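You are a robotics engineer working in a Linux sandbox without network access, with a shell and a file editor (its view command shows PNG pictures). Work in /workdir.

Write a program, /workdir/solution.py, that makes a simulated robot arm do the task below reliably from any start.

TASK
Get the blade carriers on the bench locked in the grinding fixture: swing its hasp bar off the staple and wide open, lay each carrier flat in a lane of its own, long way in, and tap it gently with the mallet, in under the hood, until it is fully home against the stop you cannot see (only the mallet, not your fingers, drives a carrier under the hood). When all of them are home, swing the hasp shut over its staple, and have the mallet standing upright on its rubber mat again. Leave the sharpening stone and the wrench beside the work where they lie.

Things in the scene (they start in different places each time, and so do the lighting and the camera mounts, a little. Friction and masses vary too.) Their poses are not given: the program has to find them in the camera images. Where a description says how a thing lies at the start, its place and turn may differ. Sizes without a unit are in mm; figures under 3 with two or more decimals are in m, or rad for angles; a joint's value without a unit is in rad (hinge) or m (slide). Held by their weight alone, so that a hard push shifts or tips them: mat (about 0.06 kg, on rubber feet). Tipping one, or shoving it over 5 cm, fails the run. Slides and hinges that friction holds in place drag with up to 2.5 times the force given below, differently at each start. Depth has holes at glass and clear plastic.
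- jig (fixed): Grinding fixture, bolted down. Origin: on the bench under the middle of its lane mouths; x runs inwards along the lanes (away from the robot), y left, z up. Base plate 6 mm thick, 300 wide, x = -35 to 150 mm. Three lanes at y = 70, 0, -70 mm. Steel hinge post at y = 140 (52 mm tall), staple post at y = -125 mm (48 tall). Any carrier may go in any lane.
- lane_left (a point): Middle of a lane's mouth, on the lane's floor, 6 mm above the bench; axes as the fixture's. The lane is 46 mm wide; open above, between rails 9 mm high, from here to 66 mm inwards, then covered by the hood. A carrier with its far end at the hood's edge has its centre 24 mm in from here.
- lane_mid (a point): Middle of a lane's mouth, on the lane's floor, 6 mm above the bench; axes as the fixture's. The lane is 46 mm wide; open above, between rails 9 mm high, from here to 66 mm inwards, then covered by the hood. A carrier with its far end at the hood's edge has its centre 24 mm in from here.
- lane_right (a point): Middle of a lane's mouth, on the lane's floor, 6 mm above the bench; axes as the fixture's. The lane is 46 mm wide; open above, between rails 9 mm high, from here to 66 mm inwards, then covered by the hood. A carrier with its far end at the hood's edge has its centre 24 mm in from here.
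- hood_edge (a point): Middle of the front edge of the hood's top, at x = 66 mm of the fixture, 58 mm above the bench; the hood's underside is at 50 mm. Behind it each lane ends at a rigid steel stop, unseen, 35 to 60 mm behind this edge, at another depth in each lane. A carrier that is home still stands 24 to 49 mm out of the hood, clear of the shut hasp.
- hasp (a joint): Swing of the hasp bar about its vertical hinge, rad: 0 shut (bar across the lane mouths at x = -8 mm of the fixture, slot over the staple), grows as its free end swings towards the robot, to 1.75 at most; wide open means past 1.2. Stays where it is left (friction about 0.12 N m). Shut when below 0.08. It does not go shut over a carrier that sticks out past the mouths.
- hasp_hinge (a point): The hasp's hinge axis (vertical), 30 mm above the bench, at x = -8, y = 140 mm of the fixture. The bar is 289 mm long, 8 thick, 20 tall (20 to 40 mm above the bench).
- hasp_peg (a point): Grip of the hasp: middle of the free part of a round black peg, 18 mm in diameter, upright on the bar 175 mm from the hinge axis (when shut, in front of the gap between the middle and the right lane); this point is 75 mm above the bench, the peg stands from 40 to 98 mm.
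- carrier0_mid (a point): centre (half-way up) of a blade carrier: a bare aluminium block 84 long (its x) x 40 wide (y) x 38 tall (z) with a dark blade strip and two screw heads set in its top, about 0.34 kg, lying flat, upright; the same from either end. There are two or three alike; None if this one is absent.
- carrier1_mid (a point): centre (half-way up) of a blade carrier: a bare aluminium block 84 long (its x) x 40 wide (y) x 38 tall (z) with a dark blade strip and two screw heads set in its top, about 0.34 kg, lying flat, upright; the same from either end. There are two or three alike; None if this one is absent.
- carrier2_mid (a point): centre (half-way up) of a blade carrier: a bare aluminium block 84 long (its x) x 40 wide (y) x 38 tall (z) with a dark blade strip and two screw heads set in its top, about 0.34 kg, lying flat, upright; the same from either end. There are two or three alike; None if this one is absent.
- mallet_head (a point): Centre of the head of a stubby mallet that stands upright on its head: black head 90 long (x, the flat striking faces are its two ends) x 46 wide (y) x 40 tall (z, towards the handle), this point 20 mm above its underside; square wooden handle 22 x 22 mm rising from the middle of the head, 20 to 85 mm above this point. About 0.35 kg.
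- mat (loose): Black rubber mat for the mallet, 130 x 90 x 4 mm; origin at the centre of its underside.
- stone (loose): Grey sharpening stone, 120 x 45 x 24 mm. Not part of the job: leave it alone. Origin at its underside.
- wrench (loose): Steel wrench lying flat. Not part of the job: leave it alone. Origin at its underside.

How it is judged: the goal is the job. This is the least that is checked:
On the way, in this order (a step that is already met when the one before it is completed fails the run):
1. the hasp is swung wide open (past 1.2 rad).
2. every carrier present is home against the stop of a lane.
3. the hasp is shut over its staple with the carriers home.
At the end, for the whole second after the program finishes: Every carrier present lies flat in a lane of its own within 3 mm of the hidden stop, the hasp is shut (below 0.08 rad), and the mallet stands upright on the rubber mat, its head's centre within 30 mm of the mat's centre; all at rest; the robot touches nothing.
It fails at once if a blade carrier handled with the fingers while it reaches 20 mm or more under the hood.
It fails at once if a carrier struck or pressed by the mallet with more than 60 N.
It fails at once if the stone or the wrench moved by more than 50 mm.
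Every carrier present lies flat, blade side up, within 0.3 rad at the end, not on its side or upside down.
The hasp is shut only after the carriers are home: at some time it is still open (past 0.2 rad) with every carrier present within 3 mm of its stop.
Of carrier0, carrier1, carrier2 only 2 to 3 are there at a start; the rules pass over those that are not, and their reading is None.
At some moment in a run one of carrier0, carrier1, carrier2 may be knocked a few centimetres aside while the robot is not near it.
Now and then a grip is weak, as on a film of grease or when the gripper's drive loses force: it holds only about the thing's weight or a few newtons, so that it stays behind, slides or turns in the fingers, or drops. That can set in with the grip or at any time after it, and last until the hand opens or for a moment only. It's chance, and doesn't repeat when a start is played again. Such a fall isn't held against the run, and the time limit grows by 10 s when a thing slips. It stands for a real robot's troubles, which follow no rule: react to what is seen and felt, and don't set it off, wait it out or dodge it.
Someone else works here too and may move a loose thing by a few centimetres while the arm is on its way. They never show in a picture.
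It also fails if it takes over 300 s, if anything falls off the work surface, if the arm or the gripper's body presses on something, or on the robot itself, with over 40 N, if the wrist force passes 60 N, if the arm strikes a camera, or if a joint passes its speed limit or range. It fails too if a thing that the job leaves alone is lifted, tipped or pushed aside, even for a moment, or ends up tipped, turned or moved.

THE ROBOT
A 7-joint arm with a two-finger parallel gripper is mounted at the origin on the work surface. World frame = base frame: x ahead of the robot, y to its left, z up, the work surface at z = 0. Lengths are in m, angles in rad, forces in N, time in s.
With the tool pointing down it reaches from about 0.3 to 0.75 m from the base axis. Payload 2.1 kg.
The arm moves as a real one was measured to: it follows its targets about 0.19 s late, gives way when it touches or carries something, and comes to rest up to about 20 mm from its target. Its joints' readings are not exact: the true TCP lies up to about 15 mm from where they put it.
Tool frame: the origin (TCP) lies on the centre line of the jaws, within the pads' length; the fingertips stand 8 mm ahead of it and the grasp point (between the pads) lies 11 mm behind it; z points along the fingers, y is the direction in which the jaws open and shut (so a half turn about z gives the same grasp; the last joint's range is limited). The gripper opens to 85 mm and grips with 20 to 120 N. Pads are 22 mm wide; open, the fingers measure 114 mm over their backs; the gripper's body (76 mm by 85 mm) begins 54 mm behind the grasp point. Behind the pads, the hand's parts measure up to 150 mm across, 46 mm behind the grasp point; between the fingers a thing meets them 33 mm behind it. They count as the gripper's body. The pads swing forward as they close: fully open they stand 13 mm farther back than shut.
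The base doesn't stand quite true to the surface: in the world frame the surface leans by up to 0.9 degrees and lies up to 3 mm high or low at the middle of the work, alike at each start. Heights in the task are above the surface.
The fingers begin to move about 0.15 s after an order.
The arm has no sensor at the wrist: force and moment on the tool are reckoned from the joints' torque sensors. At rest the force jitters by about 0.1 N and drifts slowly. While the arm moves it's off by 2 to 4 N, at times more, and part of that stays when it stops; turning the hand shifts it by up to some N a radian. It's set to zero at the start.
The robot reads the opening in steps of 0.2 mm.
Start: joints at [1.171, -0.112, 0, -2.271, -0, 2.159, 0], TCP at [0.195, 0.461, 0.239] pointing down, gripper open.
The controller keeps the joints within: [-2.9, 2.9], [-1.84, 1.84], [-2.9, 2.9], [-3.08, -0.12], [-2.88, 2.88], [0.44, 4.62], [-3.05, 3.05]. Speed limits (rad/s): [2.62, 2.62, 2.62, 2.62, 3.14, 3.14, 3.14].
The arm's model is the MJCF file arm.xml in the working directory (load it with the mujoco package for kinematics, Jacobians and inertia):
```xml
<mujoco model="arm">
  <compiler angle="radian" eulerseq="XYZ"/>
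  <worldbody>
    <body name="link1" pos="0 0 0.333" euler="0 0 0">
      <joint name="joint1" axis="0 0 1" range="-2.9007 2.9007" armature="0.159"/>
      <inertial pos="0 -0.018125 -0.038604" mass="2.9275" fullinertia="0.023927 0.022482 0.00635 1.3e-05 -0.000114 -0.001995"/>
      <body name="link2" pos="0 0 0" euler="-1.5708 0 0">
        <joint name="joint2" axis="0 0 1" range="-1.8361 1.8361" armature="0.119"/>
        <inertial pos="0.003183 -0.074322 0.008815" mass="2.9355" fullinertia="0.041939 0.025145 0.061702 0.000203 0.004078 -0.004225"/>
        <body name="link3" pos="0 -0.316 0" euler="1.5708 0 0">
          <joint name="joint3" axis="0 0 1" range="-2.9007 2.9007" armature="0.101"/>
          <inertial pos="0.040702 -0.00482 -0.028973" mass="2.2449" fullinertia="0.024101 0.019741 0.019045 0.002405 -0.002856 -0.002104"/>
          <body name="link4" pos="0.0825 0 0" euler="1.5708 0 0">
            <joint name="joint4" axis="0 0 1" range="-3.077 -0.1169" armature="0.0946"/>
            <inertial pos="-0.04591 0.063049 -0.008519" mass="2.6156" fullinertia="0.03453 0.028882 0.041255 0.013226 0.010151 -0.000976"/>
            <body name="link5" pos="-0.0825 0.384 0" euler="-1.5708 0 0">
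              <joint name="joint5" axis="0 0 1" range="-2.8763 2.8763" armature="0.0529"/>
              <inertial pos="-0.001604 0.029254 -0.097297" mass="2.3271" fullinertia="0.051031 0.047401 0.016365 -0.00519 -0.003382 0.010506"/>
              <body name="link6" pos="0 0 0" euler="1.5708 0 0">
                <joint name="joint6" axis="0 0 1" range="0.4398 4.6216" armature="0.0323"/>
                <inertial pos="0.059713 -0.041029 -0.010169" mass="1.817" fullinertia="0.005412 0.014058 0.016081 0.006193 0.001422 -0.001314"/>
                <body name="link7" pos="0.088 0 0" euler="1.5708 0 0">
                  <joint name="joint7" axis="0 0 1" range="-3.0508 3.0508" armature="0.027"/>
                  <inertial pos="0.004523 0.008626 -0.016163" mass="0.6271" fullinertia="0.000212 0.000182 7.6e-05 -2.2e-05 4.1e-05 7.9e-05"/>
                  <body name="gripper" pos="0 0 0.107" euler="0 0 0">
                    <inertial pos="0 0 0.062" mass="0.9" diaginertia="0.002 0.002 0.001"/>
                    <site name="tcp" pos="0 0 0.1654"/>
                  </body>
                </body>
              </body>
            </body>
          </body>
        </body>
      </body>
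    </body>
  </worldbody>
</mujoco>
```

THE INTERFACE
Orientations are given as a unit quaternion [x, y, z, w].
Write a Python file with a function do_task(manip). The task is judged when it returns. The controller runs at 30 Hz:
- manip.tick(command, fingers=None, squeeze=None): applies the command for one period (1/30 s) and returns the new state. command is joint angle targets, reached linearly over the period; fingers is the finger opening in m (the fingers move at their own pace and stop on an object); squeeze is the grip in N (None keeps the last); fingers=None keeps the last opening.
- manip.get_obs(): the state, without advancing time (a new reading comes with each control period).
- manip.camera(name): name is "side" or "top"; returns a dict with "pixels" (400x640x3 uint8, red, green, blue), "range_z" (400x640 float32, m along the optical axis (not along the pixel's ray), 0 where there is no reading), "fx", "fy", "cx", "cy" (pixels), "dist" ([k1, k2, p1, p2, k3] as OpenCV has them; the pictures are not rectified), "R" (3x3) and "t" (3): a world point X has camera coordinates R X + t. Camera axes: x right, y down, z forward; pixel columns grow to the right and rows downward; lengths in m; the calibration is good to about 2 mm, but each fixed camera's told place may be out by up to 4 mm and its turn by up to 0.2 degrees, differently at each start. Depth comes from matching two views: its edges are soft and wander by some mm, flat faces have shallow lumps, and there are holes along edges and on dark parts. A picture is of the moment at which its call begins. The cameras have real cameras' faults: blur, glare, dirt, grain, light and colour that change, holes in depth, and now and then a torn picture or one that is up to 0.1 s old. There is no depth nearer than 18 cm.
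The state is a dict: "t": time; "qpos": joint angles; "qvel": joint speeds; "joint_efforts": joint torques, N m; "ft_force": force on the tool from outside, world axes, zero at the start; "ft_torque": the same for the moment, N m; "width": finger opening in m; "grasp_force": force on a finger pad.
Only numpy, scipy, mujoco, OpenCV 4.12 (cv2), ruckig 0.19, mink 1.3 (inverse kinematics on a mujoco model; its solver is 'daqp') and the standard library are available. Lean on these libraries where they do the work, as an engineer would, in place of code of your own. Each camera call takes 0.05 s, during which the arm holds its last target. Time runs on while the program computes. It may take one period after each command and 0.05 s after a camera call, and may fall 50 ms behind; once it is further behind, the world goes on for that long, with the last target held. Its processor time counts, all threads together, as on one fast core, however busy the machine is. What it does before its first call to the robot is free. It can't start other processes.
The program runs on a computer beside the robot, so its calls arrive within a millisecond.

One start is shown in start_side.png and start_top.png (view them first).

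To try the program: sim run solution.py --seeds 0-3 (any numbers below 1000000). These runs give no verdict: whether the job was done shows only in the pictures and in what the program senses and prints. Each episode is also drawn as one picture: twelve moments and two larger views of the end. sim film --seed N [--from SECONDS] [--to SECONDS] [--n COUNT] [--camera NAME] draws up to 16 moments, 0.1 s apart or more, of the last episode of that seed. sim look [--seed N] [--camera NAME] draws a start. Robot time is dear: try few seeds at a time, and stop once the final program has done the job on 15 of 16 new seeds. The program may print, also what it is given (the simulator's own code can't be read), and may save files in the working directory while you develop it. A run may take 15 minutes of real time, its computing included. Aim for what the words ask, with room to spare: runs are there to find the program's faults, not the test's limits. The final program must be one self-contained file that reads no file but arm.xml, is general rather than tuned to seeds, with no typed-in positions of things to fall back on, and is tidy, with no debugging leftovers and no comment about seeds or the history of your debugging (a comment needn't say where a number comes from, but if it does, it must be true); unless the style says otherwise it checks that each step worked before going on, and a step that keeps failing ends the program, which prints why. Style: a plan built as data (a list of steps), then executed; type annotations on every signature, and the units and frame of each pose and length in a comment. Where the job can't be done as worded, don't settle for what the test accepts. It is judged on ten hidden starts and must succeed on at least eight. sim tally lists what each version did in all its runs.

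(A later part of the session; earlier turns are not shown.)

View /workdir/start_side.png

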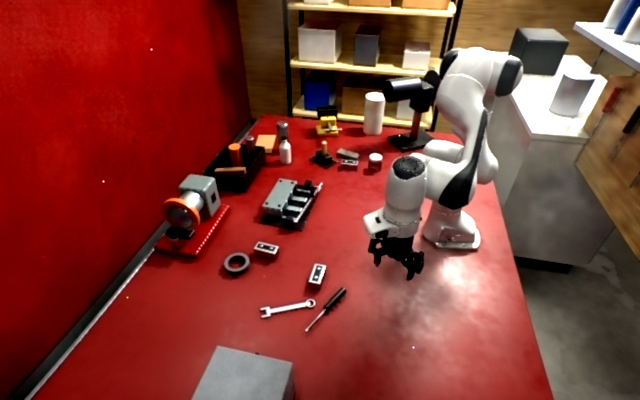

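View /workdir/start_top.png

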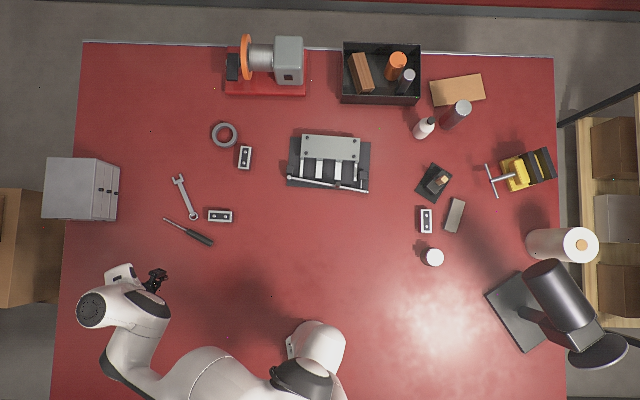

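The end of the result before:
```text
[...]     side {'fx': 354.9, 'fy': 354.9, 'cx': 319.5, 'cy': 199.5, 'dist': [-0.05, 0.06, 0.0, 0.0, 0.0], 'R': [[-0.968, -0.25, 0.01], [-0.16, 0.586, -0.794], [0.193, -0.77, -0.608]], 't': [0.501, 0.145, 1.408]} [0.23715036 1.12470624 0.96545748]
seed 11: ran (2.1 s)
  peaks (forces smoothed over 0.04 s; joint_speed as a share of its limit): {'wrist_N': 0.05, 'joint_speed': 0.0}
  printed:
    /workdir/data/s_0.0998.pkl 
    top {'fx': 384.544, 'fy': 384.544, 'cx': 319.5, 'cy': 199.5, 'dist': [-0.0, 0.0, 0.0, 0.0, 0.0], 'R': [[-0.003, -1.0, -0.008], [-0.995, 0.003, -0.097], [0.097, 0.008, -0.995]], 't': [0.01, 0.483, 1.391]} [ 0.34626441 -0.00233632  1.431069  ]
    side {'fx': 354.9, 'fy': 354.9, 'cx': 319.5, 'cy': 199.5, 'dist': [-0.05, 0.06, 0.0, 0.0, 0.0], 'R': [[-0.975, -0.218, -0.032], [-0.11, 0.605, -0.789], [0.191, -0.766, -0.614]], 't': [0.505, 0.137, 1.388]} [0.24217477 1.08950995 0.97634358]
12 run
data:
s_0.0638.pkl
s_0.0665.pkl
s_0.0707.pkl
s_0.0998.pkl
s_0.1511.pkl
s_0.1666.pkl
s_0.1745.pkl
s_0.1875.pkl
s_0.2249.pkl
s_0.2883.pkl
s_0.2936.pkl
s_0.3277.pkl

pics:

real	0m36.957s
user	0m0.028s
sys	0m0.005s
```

```bash
cd /workdir; i=0; for n in 1666 2883 1511 2249 0707 1745 2936 0665 1875 0638 3277 0998; do mv data/s_0.$n.pkl data/s$i.pkl; i=$((i+1)); done
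cat > dev/v1.py <<'E'
import pickle,numpy as np,cv2
ims=[]
for i in range(12):
    d=pickle.load(open(f'data/s{i}.pkl','rb'))
    ims.append(d['top'][0]['pixels'][30:330,90:570])
cv2.imwrite('pics/all.png',np.vstack([np.hstack(ims[i:i+3]) for i in range(0,12,3)])[...,::-1])
d=pickle.load(open(f'data/s0.pkl','rb'))
def H(c,z):
    v,u=np.mgrid[:400,:640]
    K=np.array([[c['fx'],0,c['cx']],[0,c['fy'],c['cy']],[0,0,1]])
    p=cv2.undistortPoints(np.stack([u,v],-1).reshape(-1,1,2).astype(float),K,np.array(c['dist'])).reshape(400,640,2)
    X=(np.dstack([p,np.ones((400,640))])*z[...,None]-c['t'])@np.array(c['R'])
    h=cv2.applyColorMap(np.clip((X[...,2]+.02)/.13*255,0,255).astype(np.uint8),cv2.COLORMAP_TURBO); h[~(z>0)]=0
    return h
for n,sl in (('top',np.s_[110:260,190:490]),('side',np.s_[130:300,200:500])):
    c=d[n]; Z=np.array([x['range_z'] for x in c]); Z[Z==0]=np.nan
    rows=[c[0]['pixels'][...,::-1],np.mean([x['pixels'] for x in c],0).astype(np.uint8)[...,::-1],H(c[0],c[0]['range_z']),H(c[0],np.nan_to_num(np.nanmedian(Z,0)))]
    r=[cv2.resize(x[sl],None,fx=3,fy=3,interpolation=cv2.INTER_CUBIC if i<2 else 0) for i,x in enumerate(rows)]
    cv2.imwrite(f'pics/{n}.png',np.vstack([np.hstack(r[:2]),np.hstack(r[2:])]))
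    print(np.nanmedian(np.nanstd(Z,0)[sl]))
E
python dev/v1.py 2>/dev/null
```

View /workdir/pics/all.png

View /workdir/pics/top.png

View /workdir/pics/side.png

```text
0.0031365552
0.0037867848
```

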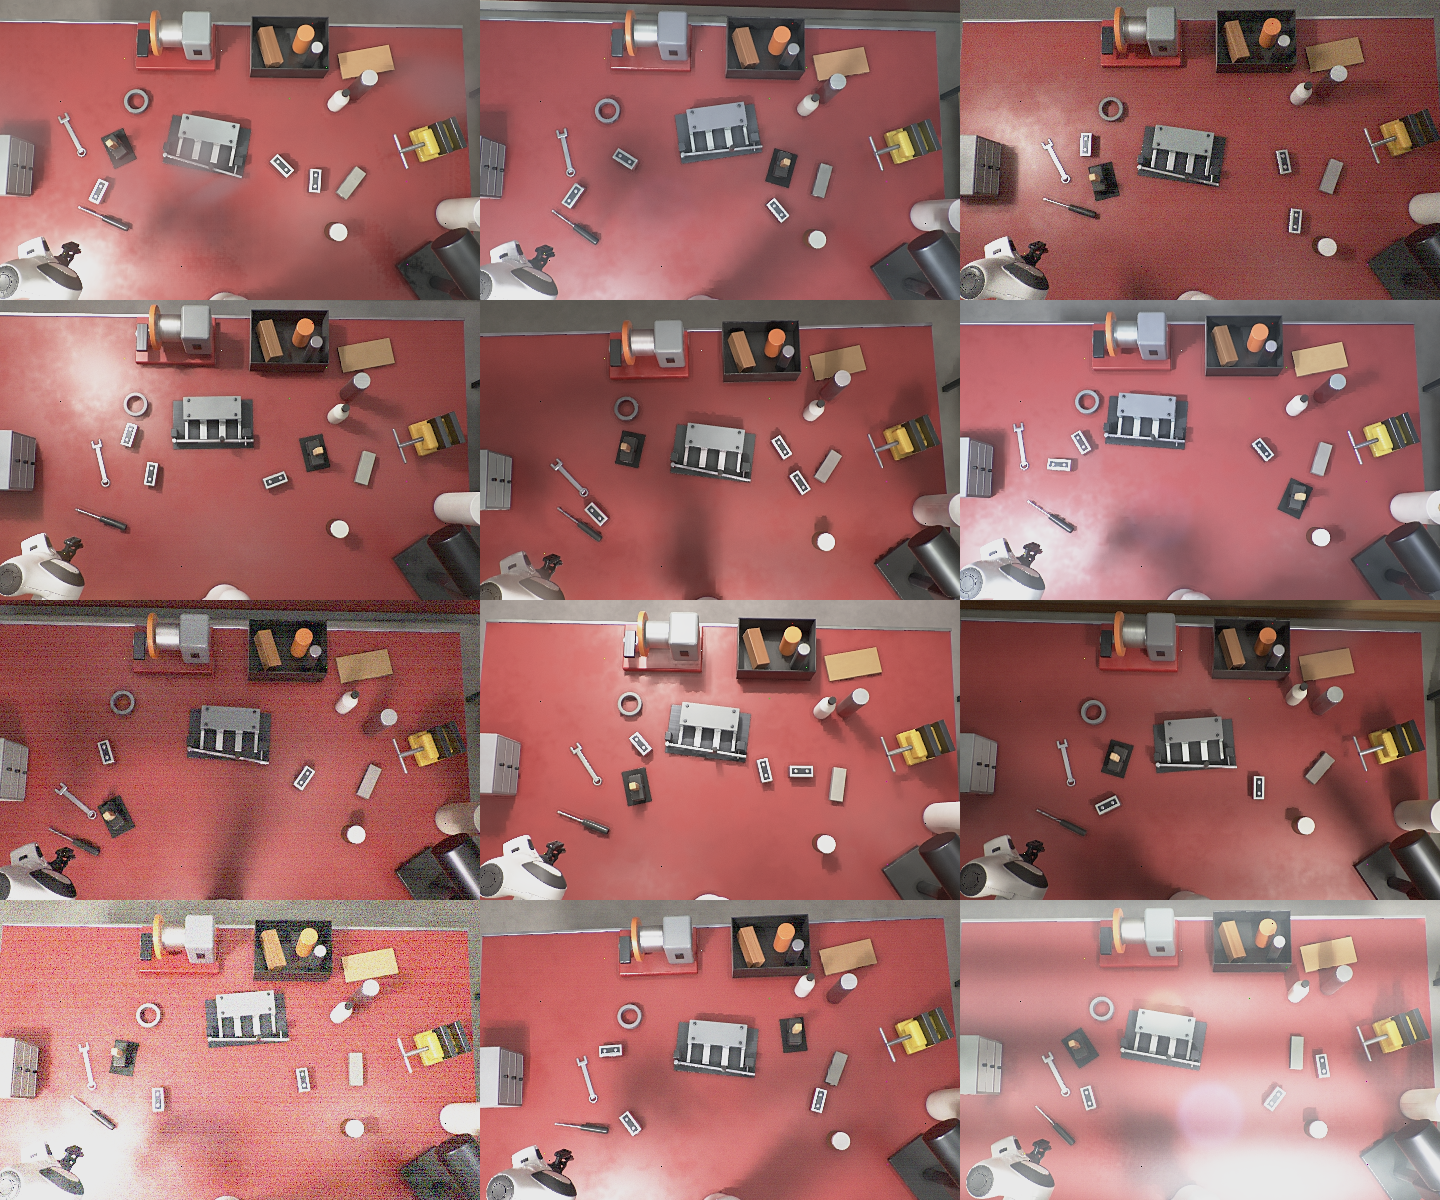

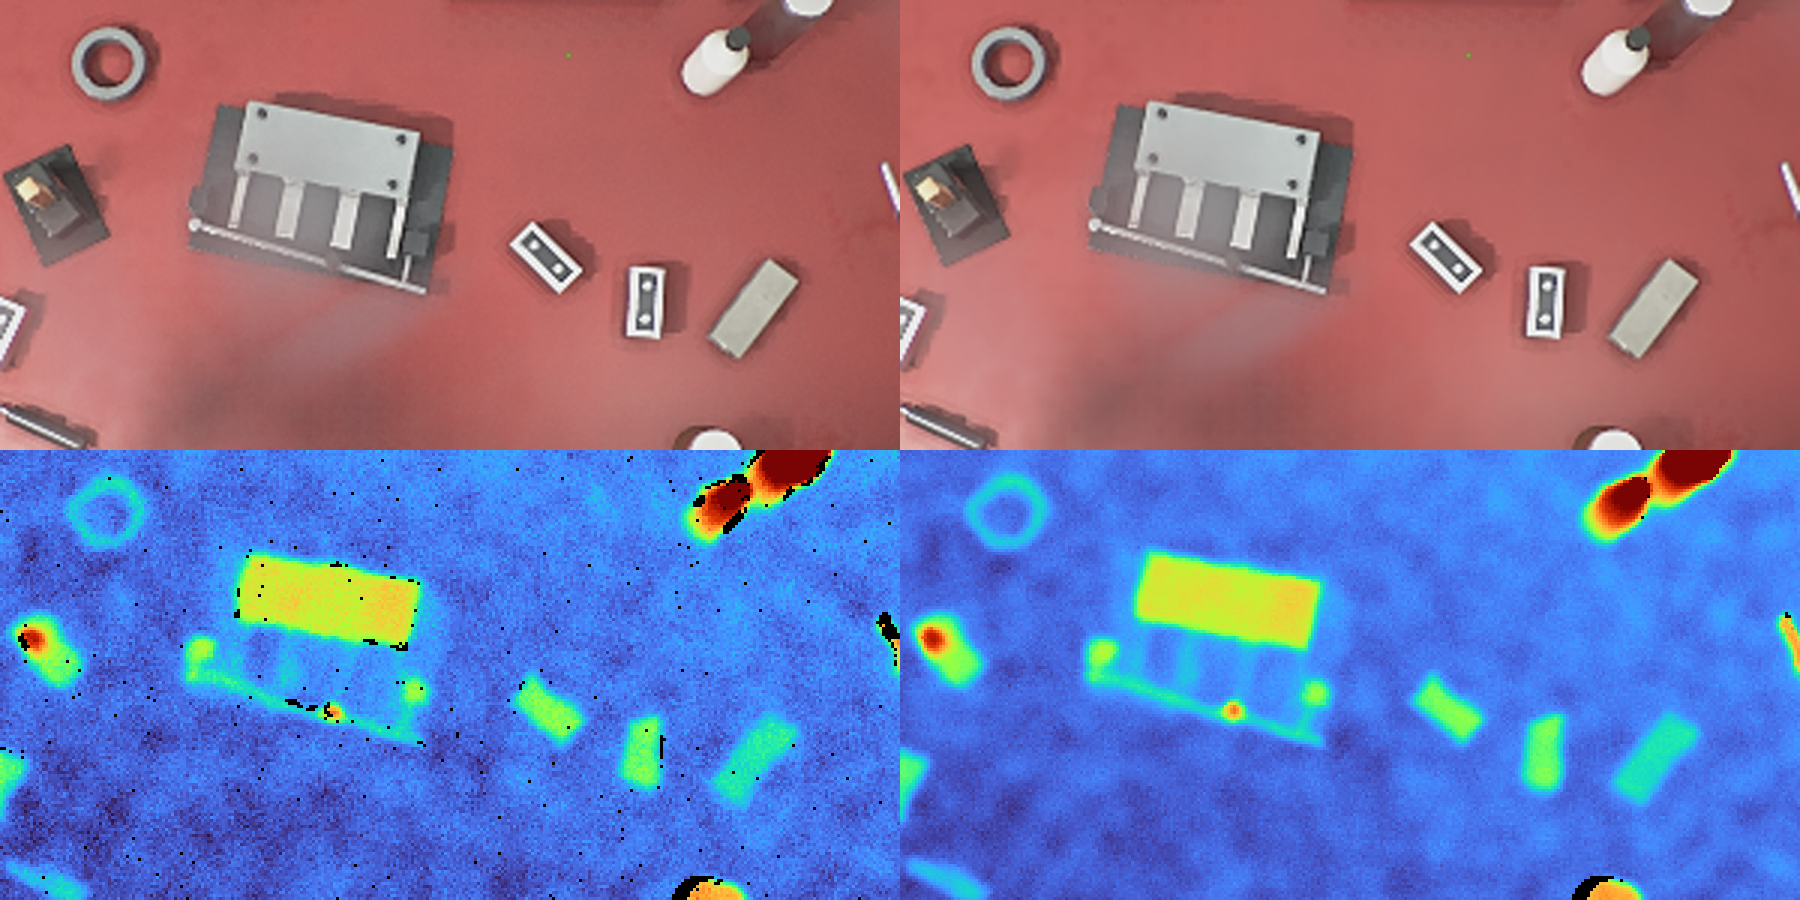

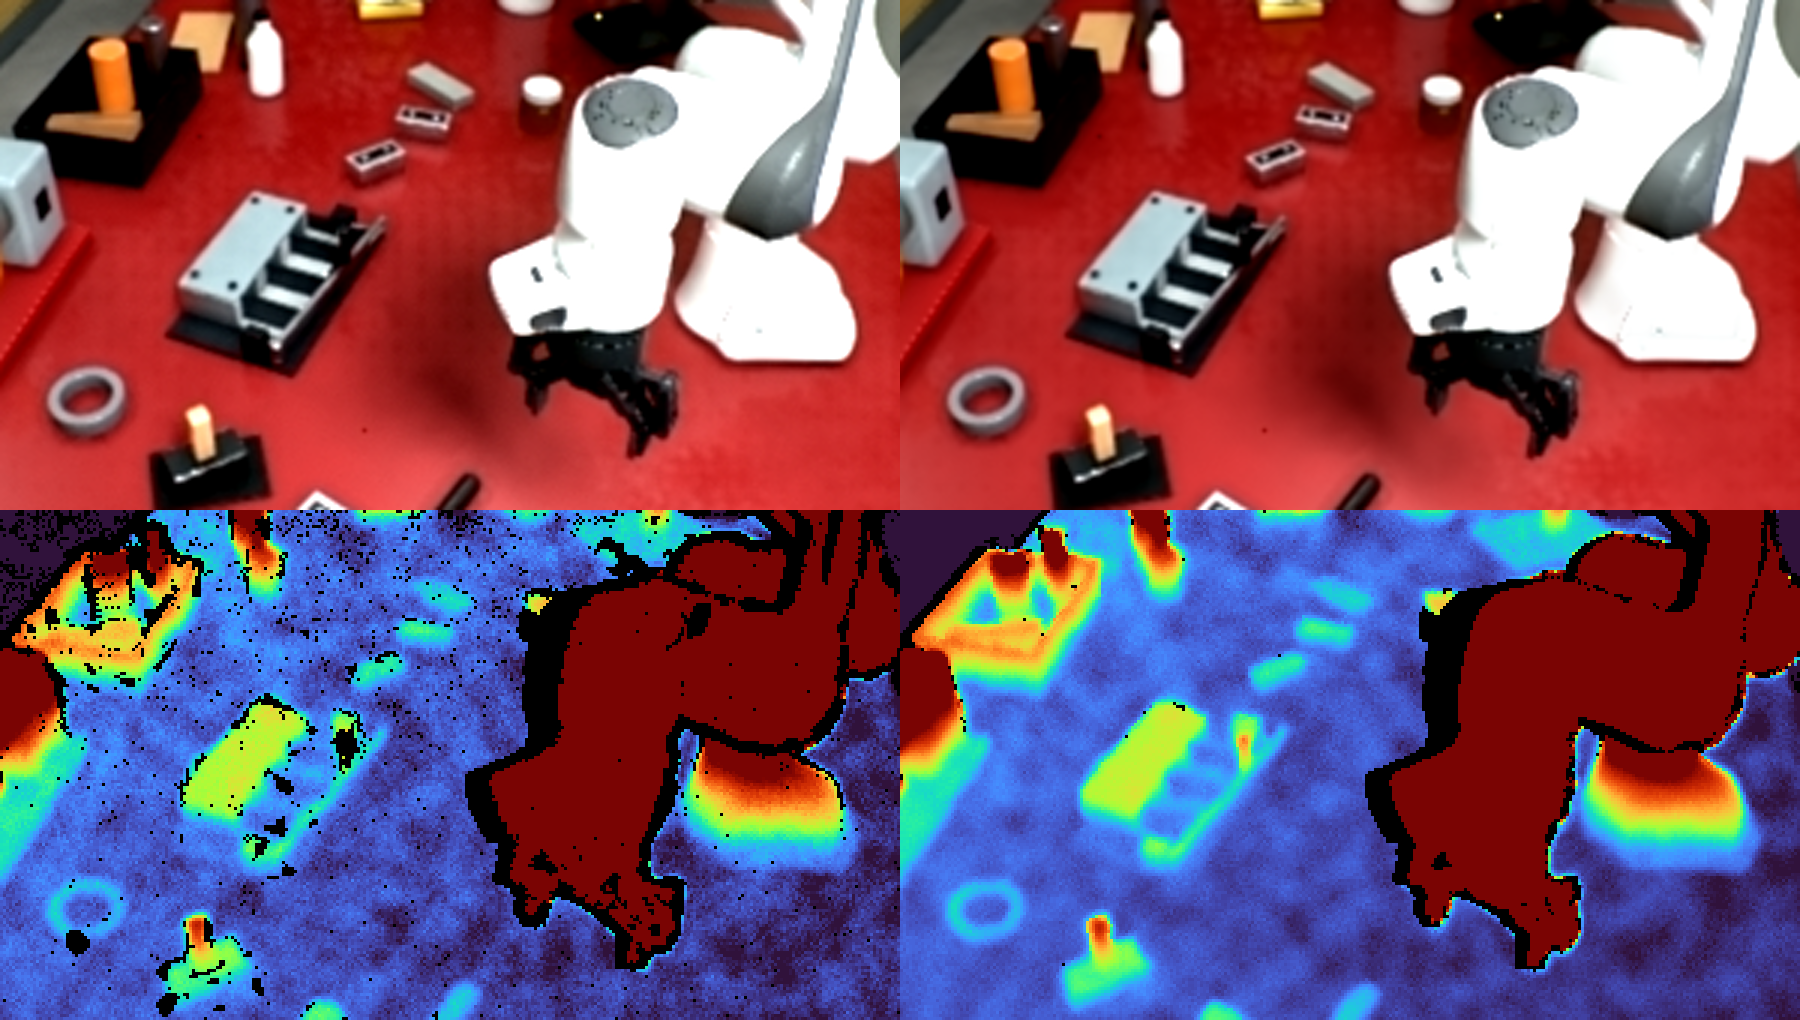

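```bash
cd /workdir; cat > dev/v2.py <<'E'
import pickle,numpy as np,cv2,warnings
warnings.simplefilter('ignore')
acc={}
for s in range(12):
    d=pickle.load(open(f'data/s{s}.pkl','rb'))
    out=[]
    for n in ('side','top'):
        c=d[n][0];Z=np.array([x['range_z'] for x in d[n]]); Z[Z==0]=np.nan; z=np.nanmedian(Z,0)
        v,u=np.mgrid[:400,:640]
        K=np.array([[c['fx'],0,c['cx']],[0,c['fy'],c['cy']],[0,0,1]]);R=np.array(c['R']);t=np.array(c['t'])
        p=cv2.undistortPoints(np.stack([u,v],-1).reshape(-1,1,2).astype(float),K,np.array(c['dist'])).reshape(400,640,2)
        X=(np.dstack([p,np.ones((400,640))])*z[...,None]-t)@R
        m=(X[...,0]>.25)&(X[...,0]<.8)&(abs(X[...,1])<.55)&(abs(X[...,2])<.03)
        P=X[m];A=np.c_[P[:,:2]-[.5,0],np.ones(len(P))];k=np.ones(len(P),bool)
        for th in (.012,.008,.006,.006):
            w=np.linalg.lstsq(A[k],P[k,2])[0];k=abs(A@w-P[:,2])<th
        out.append(np.round(w*1000,1))
    h=X[...,2]-((X[...,0]-.5)*w[0]+X[...,1]*w[1]+w[2])
    m=((abs(h-.058)<.015)&(X[...,0]<.85)&(abs(X[...,1])<.3)&(X[...,0]>.3)).astype(np.uint8)
    n,l,st,_=cv2.connectedComponentsWithStats(m);i=1+st[1:,4].argmax()
    P=X[l==i][:,:2];ce=P.mean(0);e=np.linalg.eigh(np.cov(P.T));ax=e[1][:,0];ax*=np.sign(ax[0])
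    print(s,out,ce.round(3),np.degrees(np.arctan2(ax[1],ax[0])).round(1),np.sqrt(12*e[0]).round(3),np.median(h[l==i]).round(4))
    img=np.median([x['pixels'] for x in d['top']],0).astype(np.float32)
    for hh in (.058,.015):
        gx,gy=np.meshgrid(np.arange(.18,-.06,-.0005),np.arange(.18,-.18,-.0005),indexing='ij')
        W=ce+(gx[...,None]-.108)*ax+gy[...,None]*np.array([-ax[1],ax[0]])
        W=np.dstack([W,(W[...,0]-.5)*w[0]+W[...,1]*w[1]+w[2]+hh]);C=W@R.T+t
        o=cv2.remap(img,(C[...,0]/C[...,2]*c['fx']+c['cx']).astype('f'),(C[...,1]/C[...,2]*c['fy']+c['cy']).astype('f'),cv2.INTER_CUBIC)
        acc.setdefault(hh,[]).append(o)
ims=[]
ref=acc[.058][4].mean(2)
Ws=[]
for o in acc[.058]:
    mk=np.zeros(ref.shape,np.uint8);mk[40:250,130:590]=1
    _,W=cv2.findTransformECC(ref,o.mean(2),np.eye(2,3,dtype='f'),cv2.MOTION_EUCLIDEAN,(3,100,1e-6),mk,5);Ws.append(W)
for hh in acc:
    a=np.mean([cv2.warpAffine(o,W,ref.shape[::-1],flags=cv2.INTER_LINEAR|cv2.WARP_INVERSE_MAP) for o,W in zip(acc[hh],Ws)],0)
    np.save(f'data/jig{hh}.npy',a);ims.append(a)
cv2.imwrite('pics/jig.png',np.clip(np.hstack(ims),0,255).astype(np.uint8)[...,::-1])
E
python dev/v2.py
cat > dev/arm1.py <<'E'
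import numpy as np, mujoco, pickle
from scipy.spatial.transform import Rotation as Ro
m=mujoco.MjModel.from_xml_path('arm.xml');d=mujoco.MjData(m)
def fk(q):
    d.qpos[:]=q;mujoco.mj_kinematics(m,d);mujoco.mj_comPos(m,d);J=np.zeros((6,7));mujoco.mj_jacSite(m,d,J[:3],J[3:],0)
    return d.site_xpos[0].copy(),d.site_xmat[0].reshape(3,3).copy(),J
def down(y): c,s=np.cos(y),np.sin(y);return np.array([[c,s,0],[s,-c,0],[0,0,-1]])
def ik(q,p,R):
    q=q.copy()
    for _ in range(5):
        a,B,J=fk(q);e=np.r_[p-a,Ro.from_matrix(R@B.T).as_rotvec()];J[:,2]=0;q+=np.linalg.pinv(J)@e
    return q
def do_task(manip):
    o=manip.get_obs();q=o['qpos'].copy();p,R,_=fk(q);print(R.round(2));x=np.r_[p,np.arctan2(R[1,0],R[0,0])];log=[];pics=[]
    def go(g,T,w=1.2):
        nonlocal q,x
        g=np.array(g,float);n=int(T*30)
        for i in range(n+int(w*30)):
            s=min(1,(i+1)/n);s=s*s*(3-2*s);y=x+(g-x)*s;q=ik(q,y[:3],down(y[3]));o=manip.tick(q)
            log.append(dict(o,cmd=q.copy(),ref=y,p=fk(o['qpos'])[0]))
        x=g;print(g,((log[-1]['p']-g[:3])*1e3).round(1),((o['qpos']-q)*1e3).round(0),o['ft_force'].round(1),o['ft_torque'].round(2))
    def pic(): pics.append({'q':manip.get_obs()['qpos'],**{n:[manip.camera(n) for _ in range(4)] for n in('top','side')}})
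    go([.45,.35,.2,.6],2);pic()
    go([.45,.35,.2,-1],2);pic()
    go([.5,0,.2,0],2);pic()
    go([.55,0,.2,0],3);go([.5,0,.2,0],3);go([.5,.05,.2,0],3);go([.5,0,.2,0],3);go([.5,0,.15,0],3);go([.5,0,.2,0],3)
    manip.tick(q,0.0);go([.45,-.3,.2,0],2);pic()
    pickle.dump((log,pics),open('/workdir/data/arm1.pkl','wb'))
E
sim run dev/arm1.py --seeds 4; python -c "import matplotlib"
```

View /workdir/pics/jig.png

```text
0 [array([12.8, -4.6, -7.6]), array([12.4, -6.4, -3.5])] [0.646 0.066] -8.8 [0.079 0.207] 0.0571
1 [array([14.1, -6.5, -4.5]), array([14.8, -2.1, -3. ])] [ 0.697 -0.04 ] 9.4 [0.082 0.197] 0.0566
2 [array([17.3, -6.6,  5.3]), array([14.8, -4.4,  0.8])] [0.599 0.039] -9.2 [0.08  0.204] 0.0581
3 [array([16.2, -8.3, -1.2]), array([12.3, -8.3, -1.3])] [0.708 0.052] 1.7 [0.079 0.203] 0.0561
4 [array([14.4, -6. , -3.4]), array([13. , -4.5,  3. ])] [ 0.638 -0.042] -8.7 [0.079 0.202] 0.0561
5 [array([16.4, -4.5, -0.9]), array([14.8, -6.1, -0.1])] [0.731 0.139] -4.9 [0.078 0.202] 0.0566
6 [array([16.3, -8. , -0. ]), array([15.5, -7.8,  0.2])] [ 0.702 -0.016] -2.6 [0.079 0.204] 0.0572
7 [array([13.6, -7. ,  0.4]), array([17.8, -6.6, -2.4])] [0.7   0.013] -4.7 [0.084 0.203] 0.0563
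8 [array([12.3, -6.5,  4.5]), array([14.6, -7.6,  3.3])] [ 0.648 -0.016] 6.3 [0.077 0.204] 0.0576
9 [array([11. , -4.2, -9.9]), array([16.6, -6.9,  0.1])] [ 0.76  -0.051] 5.4 [0.081 0.198] 0.0551
10 [array([13.6, -6.4, -3.3]), array([12. , -2.1, -2.5])] [ 0.636 -0.014] -5.4 [0.08  0.203] 0.0574
11 [array([15.2, -4.5, -0.4]), array([11.2, -4.8, -5.7])] [0.647 0.099] -11.6 [0.078 0.207] 0.058
seed 4: ran (40.93 s)
  peaks (forces smoothed over 0.04 s; joint_speed as a share of its limit): {'wrist_N': 0.91, 'joint_speed': 0.4}
  printed:
    [[ 0.39  0.92 -0.  ]
     [ 0.92 -0.39 -0.01]
     [-0.01 -0.   -1.  ]]
    [0.45 0.35 0.2  0.6 ] [-5.1 -7.  -5. ] [  6.  -8. -10. -21.  -0.  -1. -17.] [-1.2  2.3  0.9] [ 0.33  0.19 -0.11]
    [ 0.45  0.35  0.2  -1.  ] [-5.1 -7.  -5. ] [  6.  -8. -10. -21.  -0.  -1. -17.] [1.7 3.5 0. ] [ 0.57 -0.36 -0.24]
    [0.5 0.  0.2 0. ] [-3.2 -0.7 -6.6] [  9.  18. -11.   9.   0. -17.  14.] [1.3 3.5 0.6] [ 0.52 -0.23 -0.14]
    [0.55 0.   0.2  0.  ] [-5.1 -1.  -5.7] [  9.  -7. -11. -26.  -0.  20.  14.] [0.4 3.2 0.2] [ 0.5  -0.08 -0.14]
    [0.5 0.  0.2 0. ] [ 1.1 -0.8 -7.5] [  9.  30. -11.  21.   0. -15.  13.] [2.8 1.8 0.1] [ 0.31 -0.46 -0.01]
    [0.5  0.05 0.2  0.  ] [-1.  -4.7 -7.5] [ -3.  23.  -6.  12.   0. -14. -20.] [1.4 2.4 0.5] [ 0.37 -0.25 -0.08]
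    [0.5 0.  0.2 0. ] [ 1.1  2.2 -7.5] [ 11.  30.  -6.  21.   0. -15.  17.] [ 0.2  4.5 -0.3] [ 0.71 -0.11 -0.23]
    [0.5  0.   0.15 0.  ] [-4.1  2.1 -1.7] [ 11.   5.  -6.   7.   0. -24.  17.] [0.8 4.3 0.2] [ 0.66 -0.15 -0.2 ]
    [0.5 0.  0.2 0. ] [ -0.1   2.2 -11.1] [ 11.  18.  -6. -10.   0.  25.  17.] [ 0.9  2.6 -1.8] [ 0.48 -0.25 -0.1 ]
    [ 0.45 -0.3   0.2   0.  ] [-3.4  2.9 -5.9] [ 10.  -6.  -9. -26.  -0.  24.  15.] [0.8 3.3 0.2] [ 0.5  -0.13 -0.13]
seed 4 drawn, picture: /workdir/pics/film_13_4.png
1 run
Traceback (most recent call last):
  File "<string>", line 1, in <module>
    import matplotlib
ModuleNotFoundError: No module named 'matplotlib'
```

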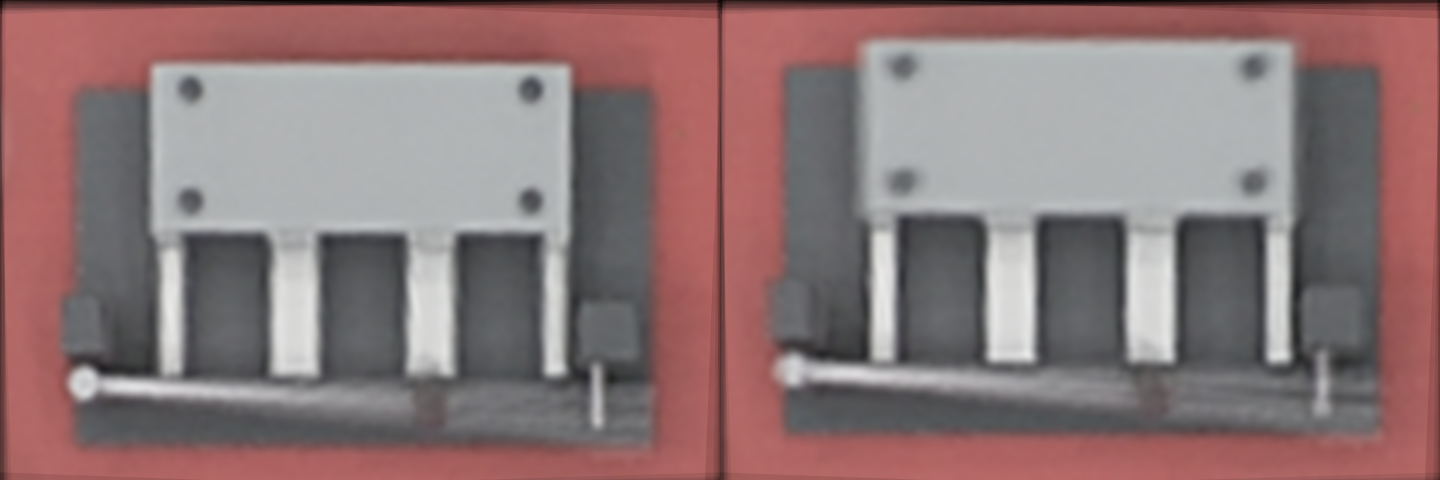

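```bash
cd /workdir; cat > dev/plot.py <<'E'
import numpy as np,cv2
COL=[(0,0,220),(0,150,0),(220,0,0),(0,150,200),(200,0,200),(150,150,0),(0,0,0)]
def plot(name,t,panels,W=1600,H=190):
    out=[]
    for title,Y in panels:
        Y=np.array(Y,float).reshape(len(t),-1);im=np.full((H,W,3),255,np.uint8);lo,hi=np.nanmin(Y),np.nanmax(Y)+1e-9
        X=50+(t-t[0])/(t[-1]-t[0])*(W-60);f=lambda y:H-15-(y-lo)/(hi-lo)*(H-30)
        for y in np.linspace(lo,hi,5): cv2.line(im,(50,int(f(y))),(W,int(f(y))),(225,)*3);cv2.putText(im,'%.4g'%y,(0,int(f(y))),0,.35,(0,0,0))
        st=max(1,round((t[-1]-t[0])/30))
        for s in np.arange(np.ceil(t[0]),t[-1],st): x=int(np.interp(s,t,X));cv2.line(im,(x,0),(x,H),(225,)*3);cv2.putText(im,'%d'%s,(x,H-2),0,.35,(0,0,0))
        for k in range(Y.shape[1]): cv2.polylines(im,[np.c_[X,f(Y[:,k])].astype(np.int32)],False,COL[k%7],1,cv2.LINE_AA)
        cv2.putText(im,title,(60,12),0,.45,(0,0,0));out.append(im)
    cv2.imwrite(name,np.vstack(out))
E
cat > dev/v3.py <<'E'
import pickle,numpy as np,cv2
from plot import plot
log,pics=pickle.load(open('data/arm1.pkl','rb'));G=lambda k:np.array([l[k] for l in log]);t=G('t')
plot('pics/p.png',t,[('p-ref',(G('p')-G('ref')[:,:3]).clip(-.02,.02)*1e3),('q-cmd',(G('qpos')-G('cmd')).clip(-.05,.05)*1e3),('qvel',G('qvel').clip(-.15,.15)),('F',G('ft_force')),('T',G('ft_torque'))])
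rows=[]
for n in ('top','side'):
    r=[]
    for p,P in zip(pics,[[.45,.35,.27],[.45,.35,.27],[.5,0,.27],[.45,-.3,.27]]):
        c=p[n][0];C=np.array(c['R'])@P+c['t'];u=C[:2]/C[2]*c['fx']+[320,200]
        r.append(cv2.resize(cv2.getRectSubPix(np.median([x['pixels'] for x in p[n]],0).astype(np.uint8),(150,150),tuple(u)),None,fx=3,fy=3,interpolation=2))
    rows.append(np.hstack(r))
cv2.imwrite('pics/hand.png',(255*(np.vstack(rows)/255)**.6).astype(np.uint8)[...,::-1])
q,c,v=G('qpos'),G('cmd'),G('qvel');a=np.gradient(v,t,axis=0)
for j in (0,1,3,5,6):
    best=[]
    for dl in range(5):
        e=np.roll(c[:,j],dl)-q[:,j];m=abs(v[:,j])>.015;A=np.c_[np.sign(v[:,j]),v[:,j],a[:,j],np.ones(len(t))][m]
        w=np.linalg.lstsq(A,e[m])[0];print(j+1,dl,w.round(4),np.std(A@w-e[m]).round(4))
E
python dev/v3.py
```

View /workdir/pics/p.png

View /workdir/pics/hand.png

```text
1 0 [ 0.0068  0.17    0.0162 -0.0041] 0.0019
1 1 [ 0.0066  0.1387  0.0114 -0.004 ] 0.0016
1 2 [ 0.0065  0.1068  0.0075 -0.0039] 0.0015
1 3 [ 0.0064  0.0746  0.0045 -0.0039] 0.0015
1 4 [ 0.0063  0.042   0.0024 -0.0038] 0.0016
2 0 [ 0.0115  0.2867  0.0253 -0.0113] 0.0058
2 1 [ 0.0112  0.2601  0.0189 -0.0114] 0.0057
2 2 [ 0.011   0.2319  0.013  -0.0115] 0.0056
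2 3 [ 0.0108  0.2023  0.0076 -0.0115] 0.0055
2 4 [ 0.0106  0.1714  0.0027 -0.0116] 0.0054
4 0 [0.0129 0.2955 0.0214 0.0019] 0.0066
4 1 [0.0126 0.2682 0.0146 0.0018] 0.0063
4 2 [0.0123 0.2392 0.0082 0.0018] 0.0061
4 3 [0.012  0.2085 0.0024 0.0017] 0.0059
4 4 [ 0.0113  0.1798 -0.0044  0.002 ] 0.0082
6 0 [ 0.0241  0.1527  0.0207 -0.0015] 0.0054
6 1 [ 0.0241  0.1222  0.0175 -0.0015] 0.0052
6 2 [ 0.0242  0.0921  0.0146 -0.0014] 0.005
6 3 [ 0.0241  0.0624  0.0119 -0.0014] 0.0049
6 4 [ 0.024   0.0334  0.0095 -0.0014] 0.0047
7 0 [0.018  0.1897 0.0133 0.0028] 0.0023
7 1 [0.0178 0.1575 0.0076 0.0028] 0.0021
7 2 [0.0177 0.1248 0.003  0.0028] 0.0021
7 3 [ 0.0177  0.0916 -0.0007  0.0028] 0.0021
7 4 [ 0.0177  0.0582 -0.0033  0.0028] 0.0022
```

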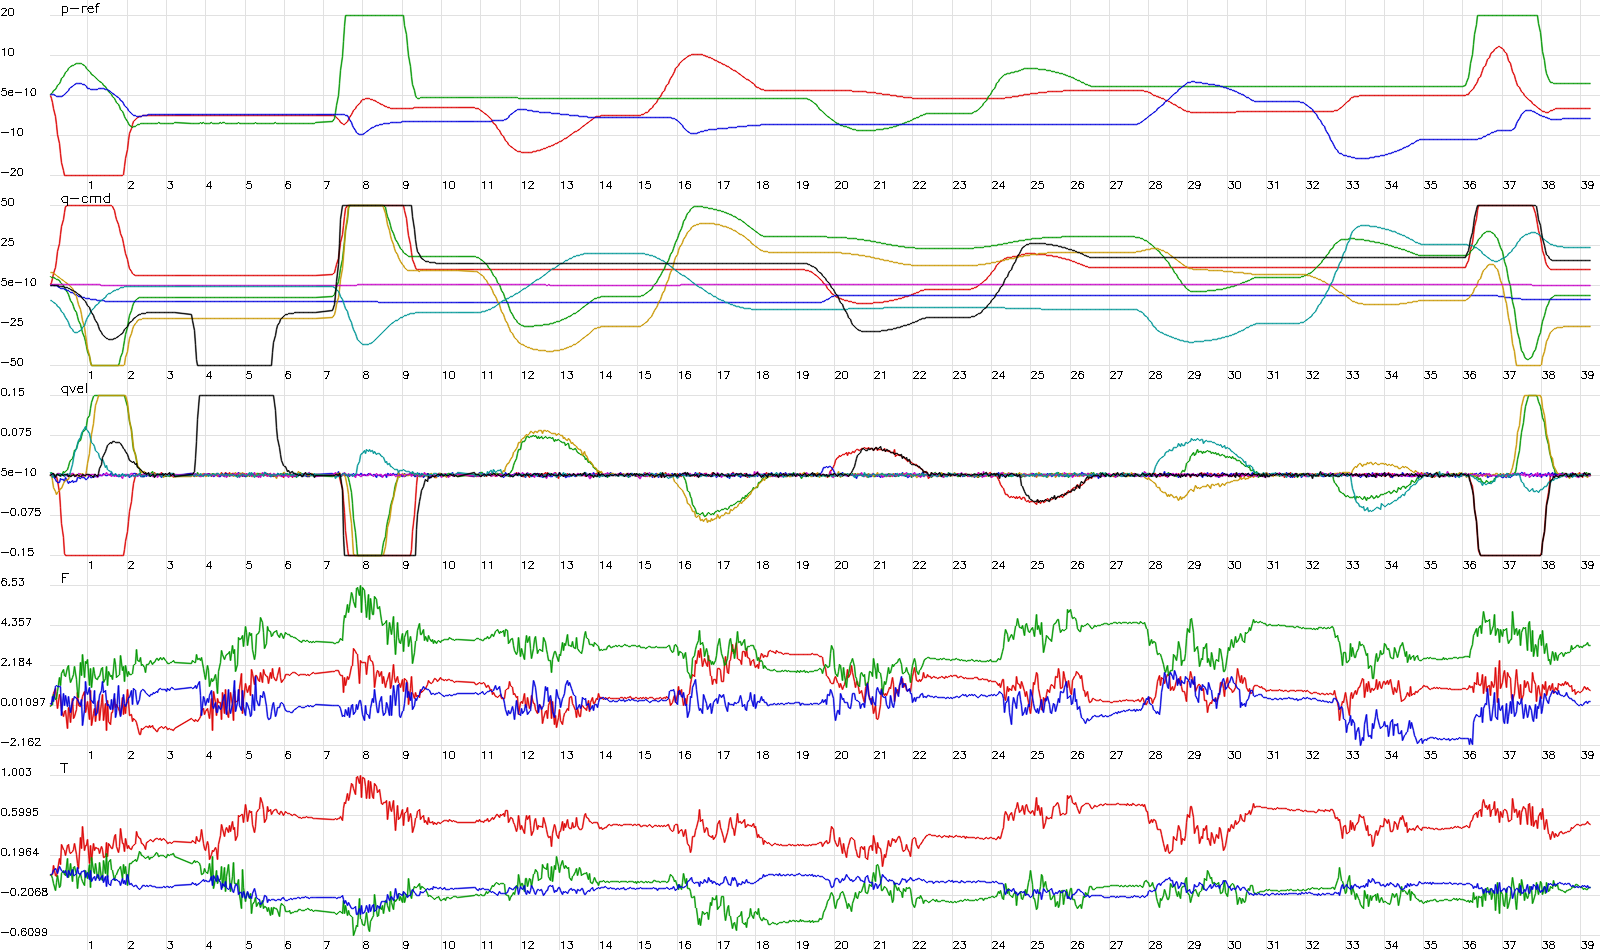

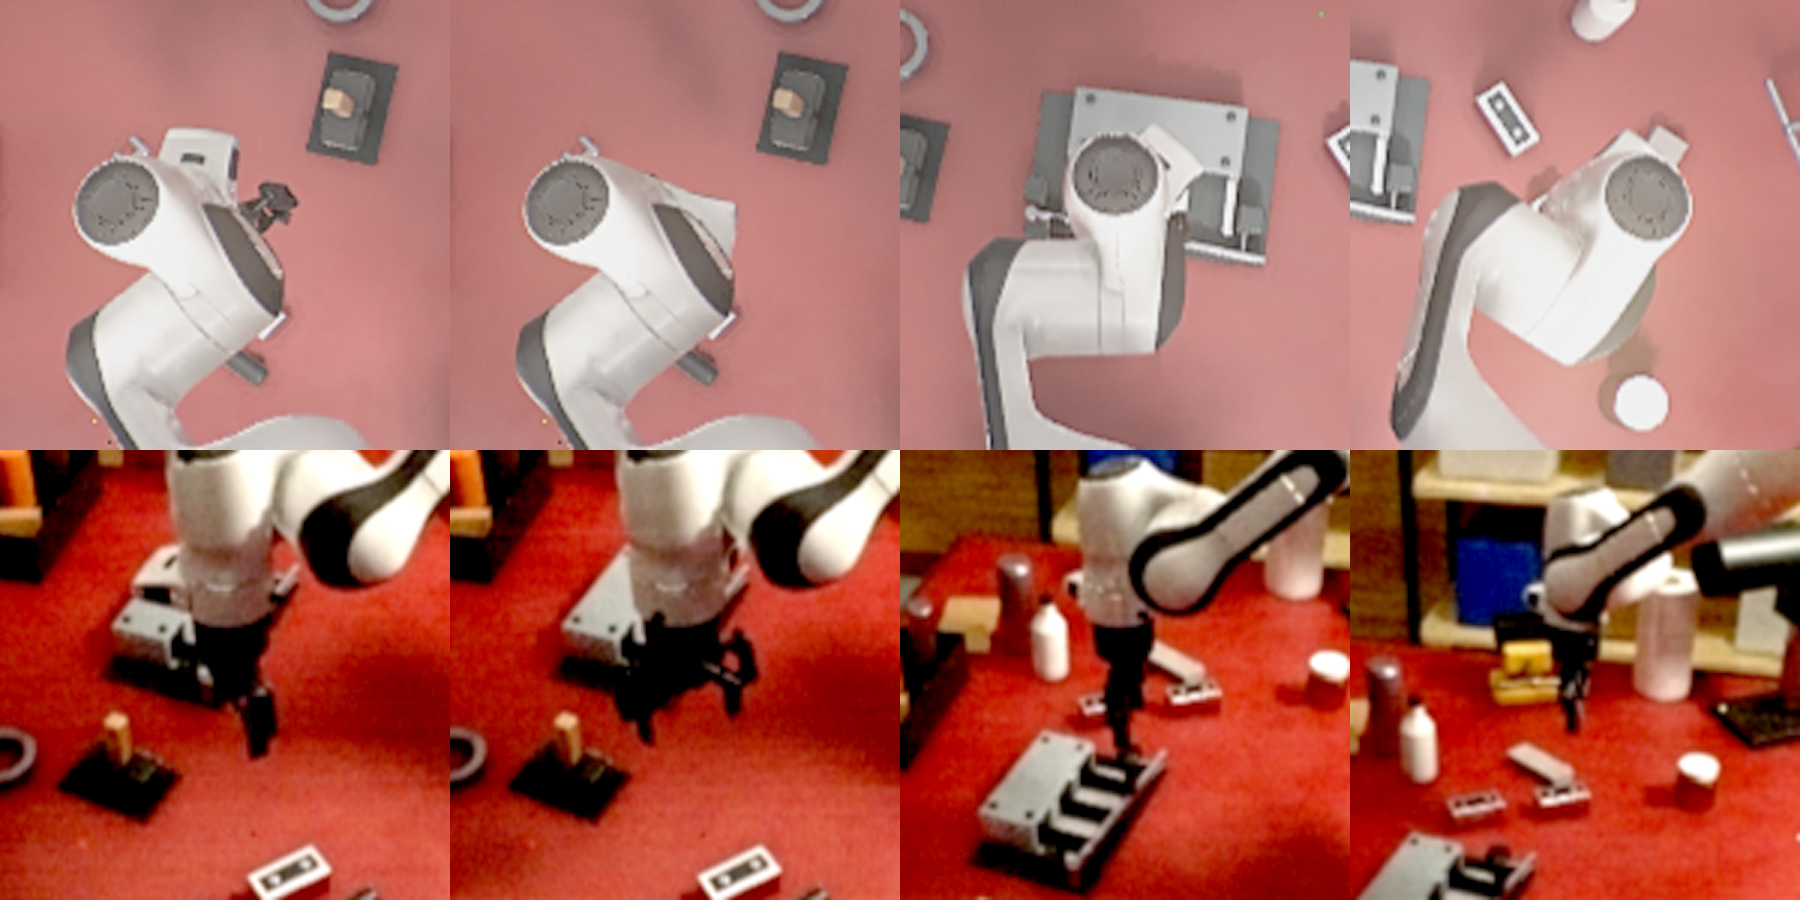

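```bash
cd /workdir; cat > dev/fit.py <<'E'
import pickle,numpy as np,mujoco
from arm1 import fk,m,d
from scipy.optimize import least_squares
from scipy.signal import savgol_filter as sg
log,pics=pickle.load(open('data/arm1.pkl','rb'));G=lambda k:np.array([l[k] for l in log]);t=G('t')
q,c,v=G('qpos'),G('cmd'),G('qvel');a=sg(v,5,2,1,1/30,axis=0)
print('noise',q[70:90].std(0),v[70:90].std(0))
J=[];Ma=[]
for qi,ai in zip(q,a):
    J.append(fk(qi)[2]);mujoco.mj_forward(m,d);r=np.zeros(7);mujoco.mj_mulM(m,d,r,ai.copy());Ma.append(r)
J=np.array(J);Ma=np.array(Ma);mv=abs(v)>.012
Kq=np.array([40,30,50,25,35,25,10.]);Dq=np.array([4,6,5,5,3,2,1.])
def res(x):
    cd=np.stack([np.interp(np.arange(len(t))-x[4],np.arange(len(t)),c[:,j]) for j in range(7)],1);e=cd-q
    Kx=np.repeat(x[:2],3);Dx=np.repeat(x[2:4],3)
    w=Kx*np.einsum('nij,nj->ni',J,e)-Dx*np.einsum('nij,nj->ni',J,v)
    tau=np.einsum('nij,ni->nj',J,w)+Kq*e-x[19]*Dq*v-Ma
    return (tau-x[5:12]*np.sign(v)-x[12:19])[mv]
r=least_squares(res,np.r_[400,15,37,2,.5,np.ones(7)*.5,np.zeros(7),1],loss='soft_l1',f_scale=.1,x_scale='jac');print(r.x.round(2),r.fun.std(),np.median(abs(r.fun)))
E
python dev/fit.py
```

```text
noise [1.48818912e-06 1.28747007e-06 1.10497486e-06 1.81909476e-04
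 1.53089708e-06 1.83400948e-06 2.17737863e-04] [0.00196029 0.00233688 0.00207168 0.00240068 0.00196778 0.00144945
 0.00293985]
[ 1.5762e+02  2.2500e+00  2.1710e+01  5.7000e-01  8.2000e-01  5.2000e-01
  4.5000e-01 -1.0000e-02  5.9000e-01 -5.1140e+01  6.5000e-01  2.3000e-01
 -6.0000e-02 -9.6000e-01  5.9000e-01  7.1000e-01  3.8011e+02  2.0000e-01
 -0.0000e+00  1.4300e+00] 0.15526552732266022 0.06919676945360106
```

```bash
cd /workdir; cat > dev/arm2.py <<'E'
exec(open('/workdir/dev/arm1.py').read().split('def do_task')[0])
def do_task(manip):
    o=manip.get_obs();q0=o['qpos'].copy();log=[];rng=np.random.default_rng(0)
    for P in ([.4,.3,.25],[.62,0,.22]):
        q1=ik(ik(q0,np.array(P),down(.3)),np.array(P),down(.3))
        f=rng.uniform(.1,.9,(3,7))*[[.4],[1],[1.8]]
        for i in range(420):
            s=min(1,i/60);s=s*s*(3-2*s);t=i/30
            q=q0+(q1-q0)*s+(np.array([[.05],[.025],[.012]])*np.sin(2*np.pi*f*t)).sum(0)*min(1,t,(14-t))*[1,1,1,1,2,2,2]
            log.append(dict(manip.tick(q),cmd=q))
        q0=q1
    for w in (0,.085):
        print([round(manip.tick(q0,w,60)['width'],4) for _ in range(33)])
    pickle.dump((log,None),open('/workdir/data/arm2.pkl','wb'))
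E
sim run dev/arm2.py --seeds 1
cat > dev/fit.py <<'E'
import pickle,numpy as np,mujoco
from arm1 import fk,m,d
from scipy.optimize import least_squares
from scipy.signal import savgol_filter as sg
np.set_printoptions(suppress=True,linewidth=150)
log,pics=pickle.load(open('data/arm2.pkl','rb'));G=lambda k:np.array([l[k] for l in log]);t=G('t')
q,c=G('qpos'),G('cmd');v=sg(q,5,3,1,1/30,axis=0);a=sg(q,5,3,2,1/30,axis=0)
J=[];Ma=[]
for qi,ai in zip(q,a):
    J.append(fk(qi)[2]);mujoco.mj_forward(m,d);r=np.zeros(7);mujoco.mj_mulM(m,d,r,ai.copy());Ma.append(r)
J=np.array(J);Ma=np.array(Ma);mv=abs(v)>.02
def res(x):
    cd=np.stack([np.interp(np.arange(len(t))-x[4],np.arange(len(t)),c[:,j]) for j in range(7)],1);e=cd-q
    Kx=np.repeat(x[:2],3);Dx=np.repeat(x[2:4],3);f,b,Kq,Dq=x[5:].reshape(4,7)
    w=Kx*np.einsum('nij,nj->ni',J,e)-Dx*np.einsum('nij,nj->ni',J,v)
    tau=np.einsum('nij,ni->nj',J,w)+Kq*e-Dq*v-Ma
    return ((tau-f*np.sign(v)-b)/(Kq+np.einsum('nij,i->nj',J**2,Kx)))[mv]*30
r=least_squares(res,np.r_[400,15,37,2,.5,np.ones(7)*.5,np.zeros(7),40,30,50,25,35,25,10.,4,6,5,5,3,2,1.],loss='soft_l1',f_scale=.05,x_scale='jac');print(r.x[:5].round(2));print(r.x[5:].reshape(4,7).round(2),r.fun.std(),np.median(abs(r.fun)))
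E
python dev/fit.py
```

```text
seed 1: ran (31.5 s)
  peaks (forces smoothed over 0.04 s; joint_speed as a share of its limit): {'wrist_N': 2.31, 'joint_speed': 0.27}
  printed:
    [0.0855, 0.0855, 0.0855, 0.0855, 0.0839, 0.0799, 0.0754, 0.0709, 0.0662, 0.0614, 0.0567, 0.0515, 0.0466, 0.0414, 0.0362, 0.0308, 0.0256, 0.0203, 0.0149, 0.0097, 0.0047, 0.0007, 0.0, 0.0, 0.0, 0.0, 0.0, 0.0, 0.0, 0.0, 0.0, 0.0, 0.0]
    [0.0, 0.0, 0.0, 0.0, 0.0014, 0.0059, 0.0108, 0.0158, 0.0207, 0.0259, 0.0308, 0.0358, 0.0407, 0.0457, 0.0506, 0.0556, 0.0605, 0.0653, 0.07, 0.0745, 0.079, 0.0833, 0.0848, 0.0851, 0.0851, 0.0851, 0.0851, 0.0851, 0.0851, 0.0851, 0.0851, 0.0851, 0.0851]
seed 1 drawn, picture: /workdir/pics/film_14_1.png
1 run
[327.38  25.95  27.59   3.32   2.13]
[[  0.78   1.28   0.68   0.88   2.54   1.25   0.6 ]
 [  0.06  -2.19   0.73   1.74   0.36   0.66   0.01]
 [ 72.43  55.8   73.5   43.4  112.18  41.36  15.44]
 [  8.51   9.3    9.05  10.25  10.88   4.11   1.9 ]] 0.06134492714203177 0.03586558654038402
```

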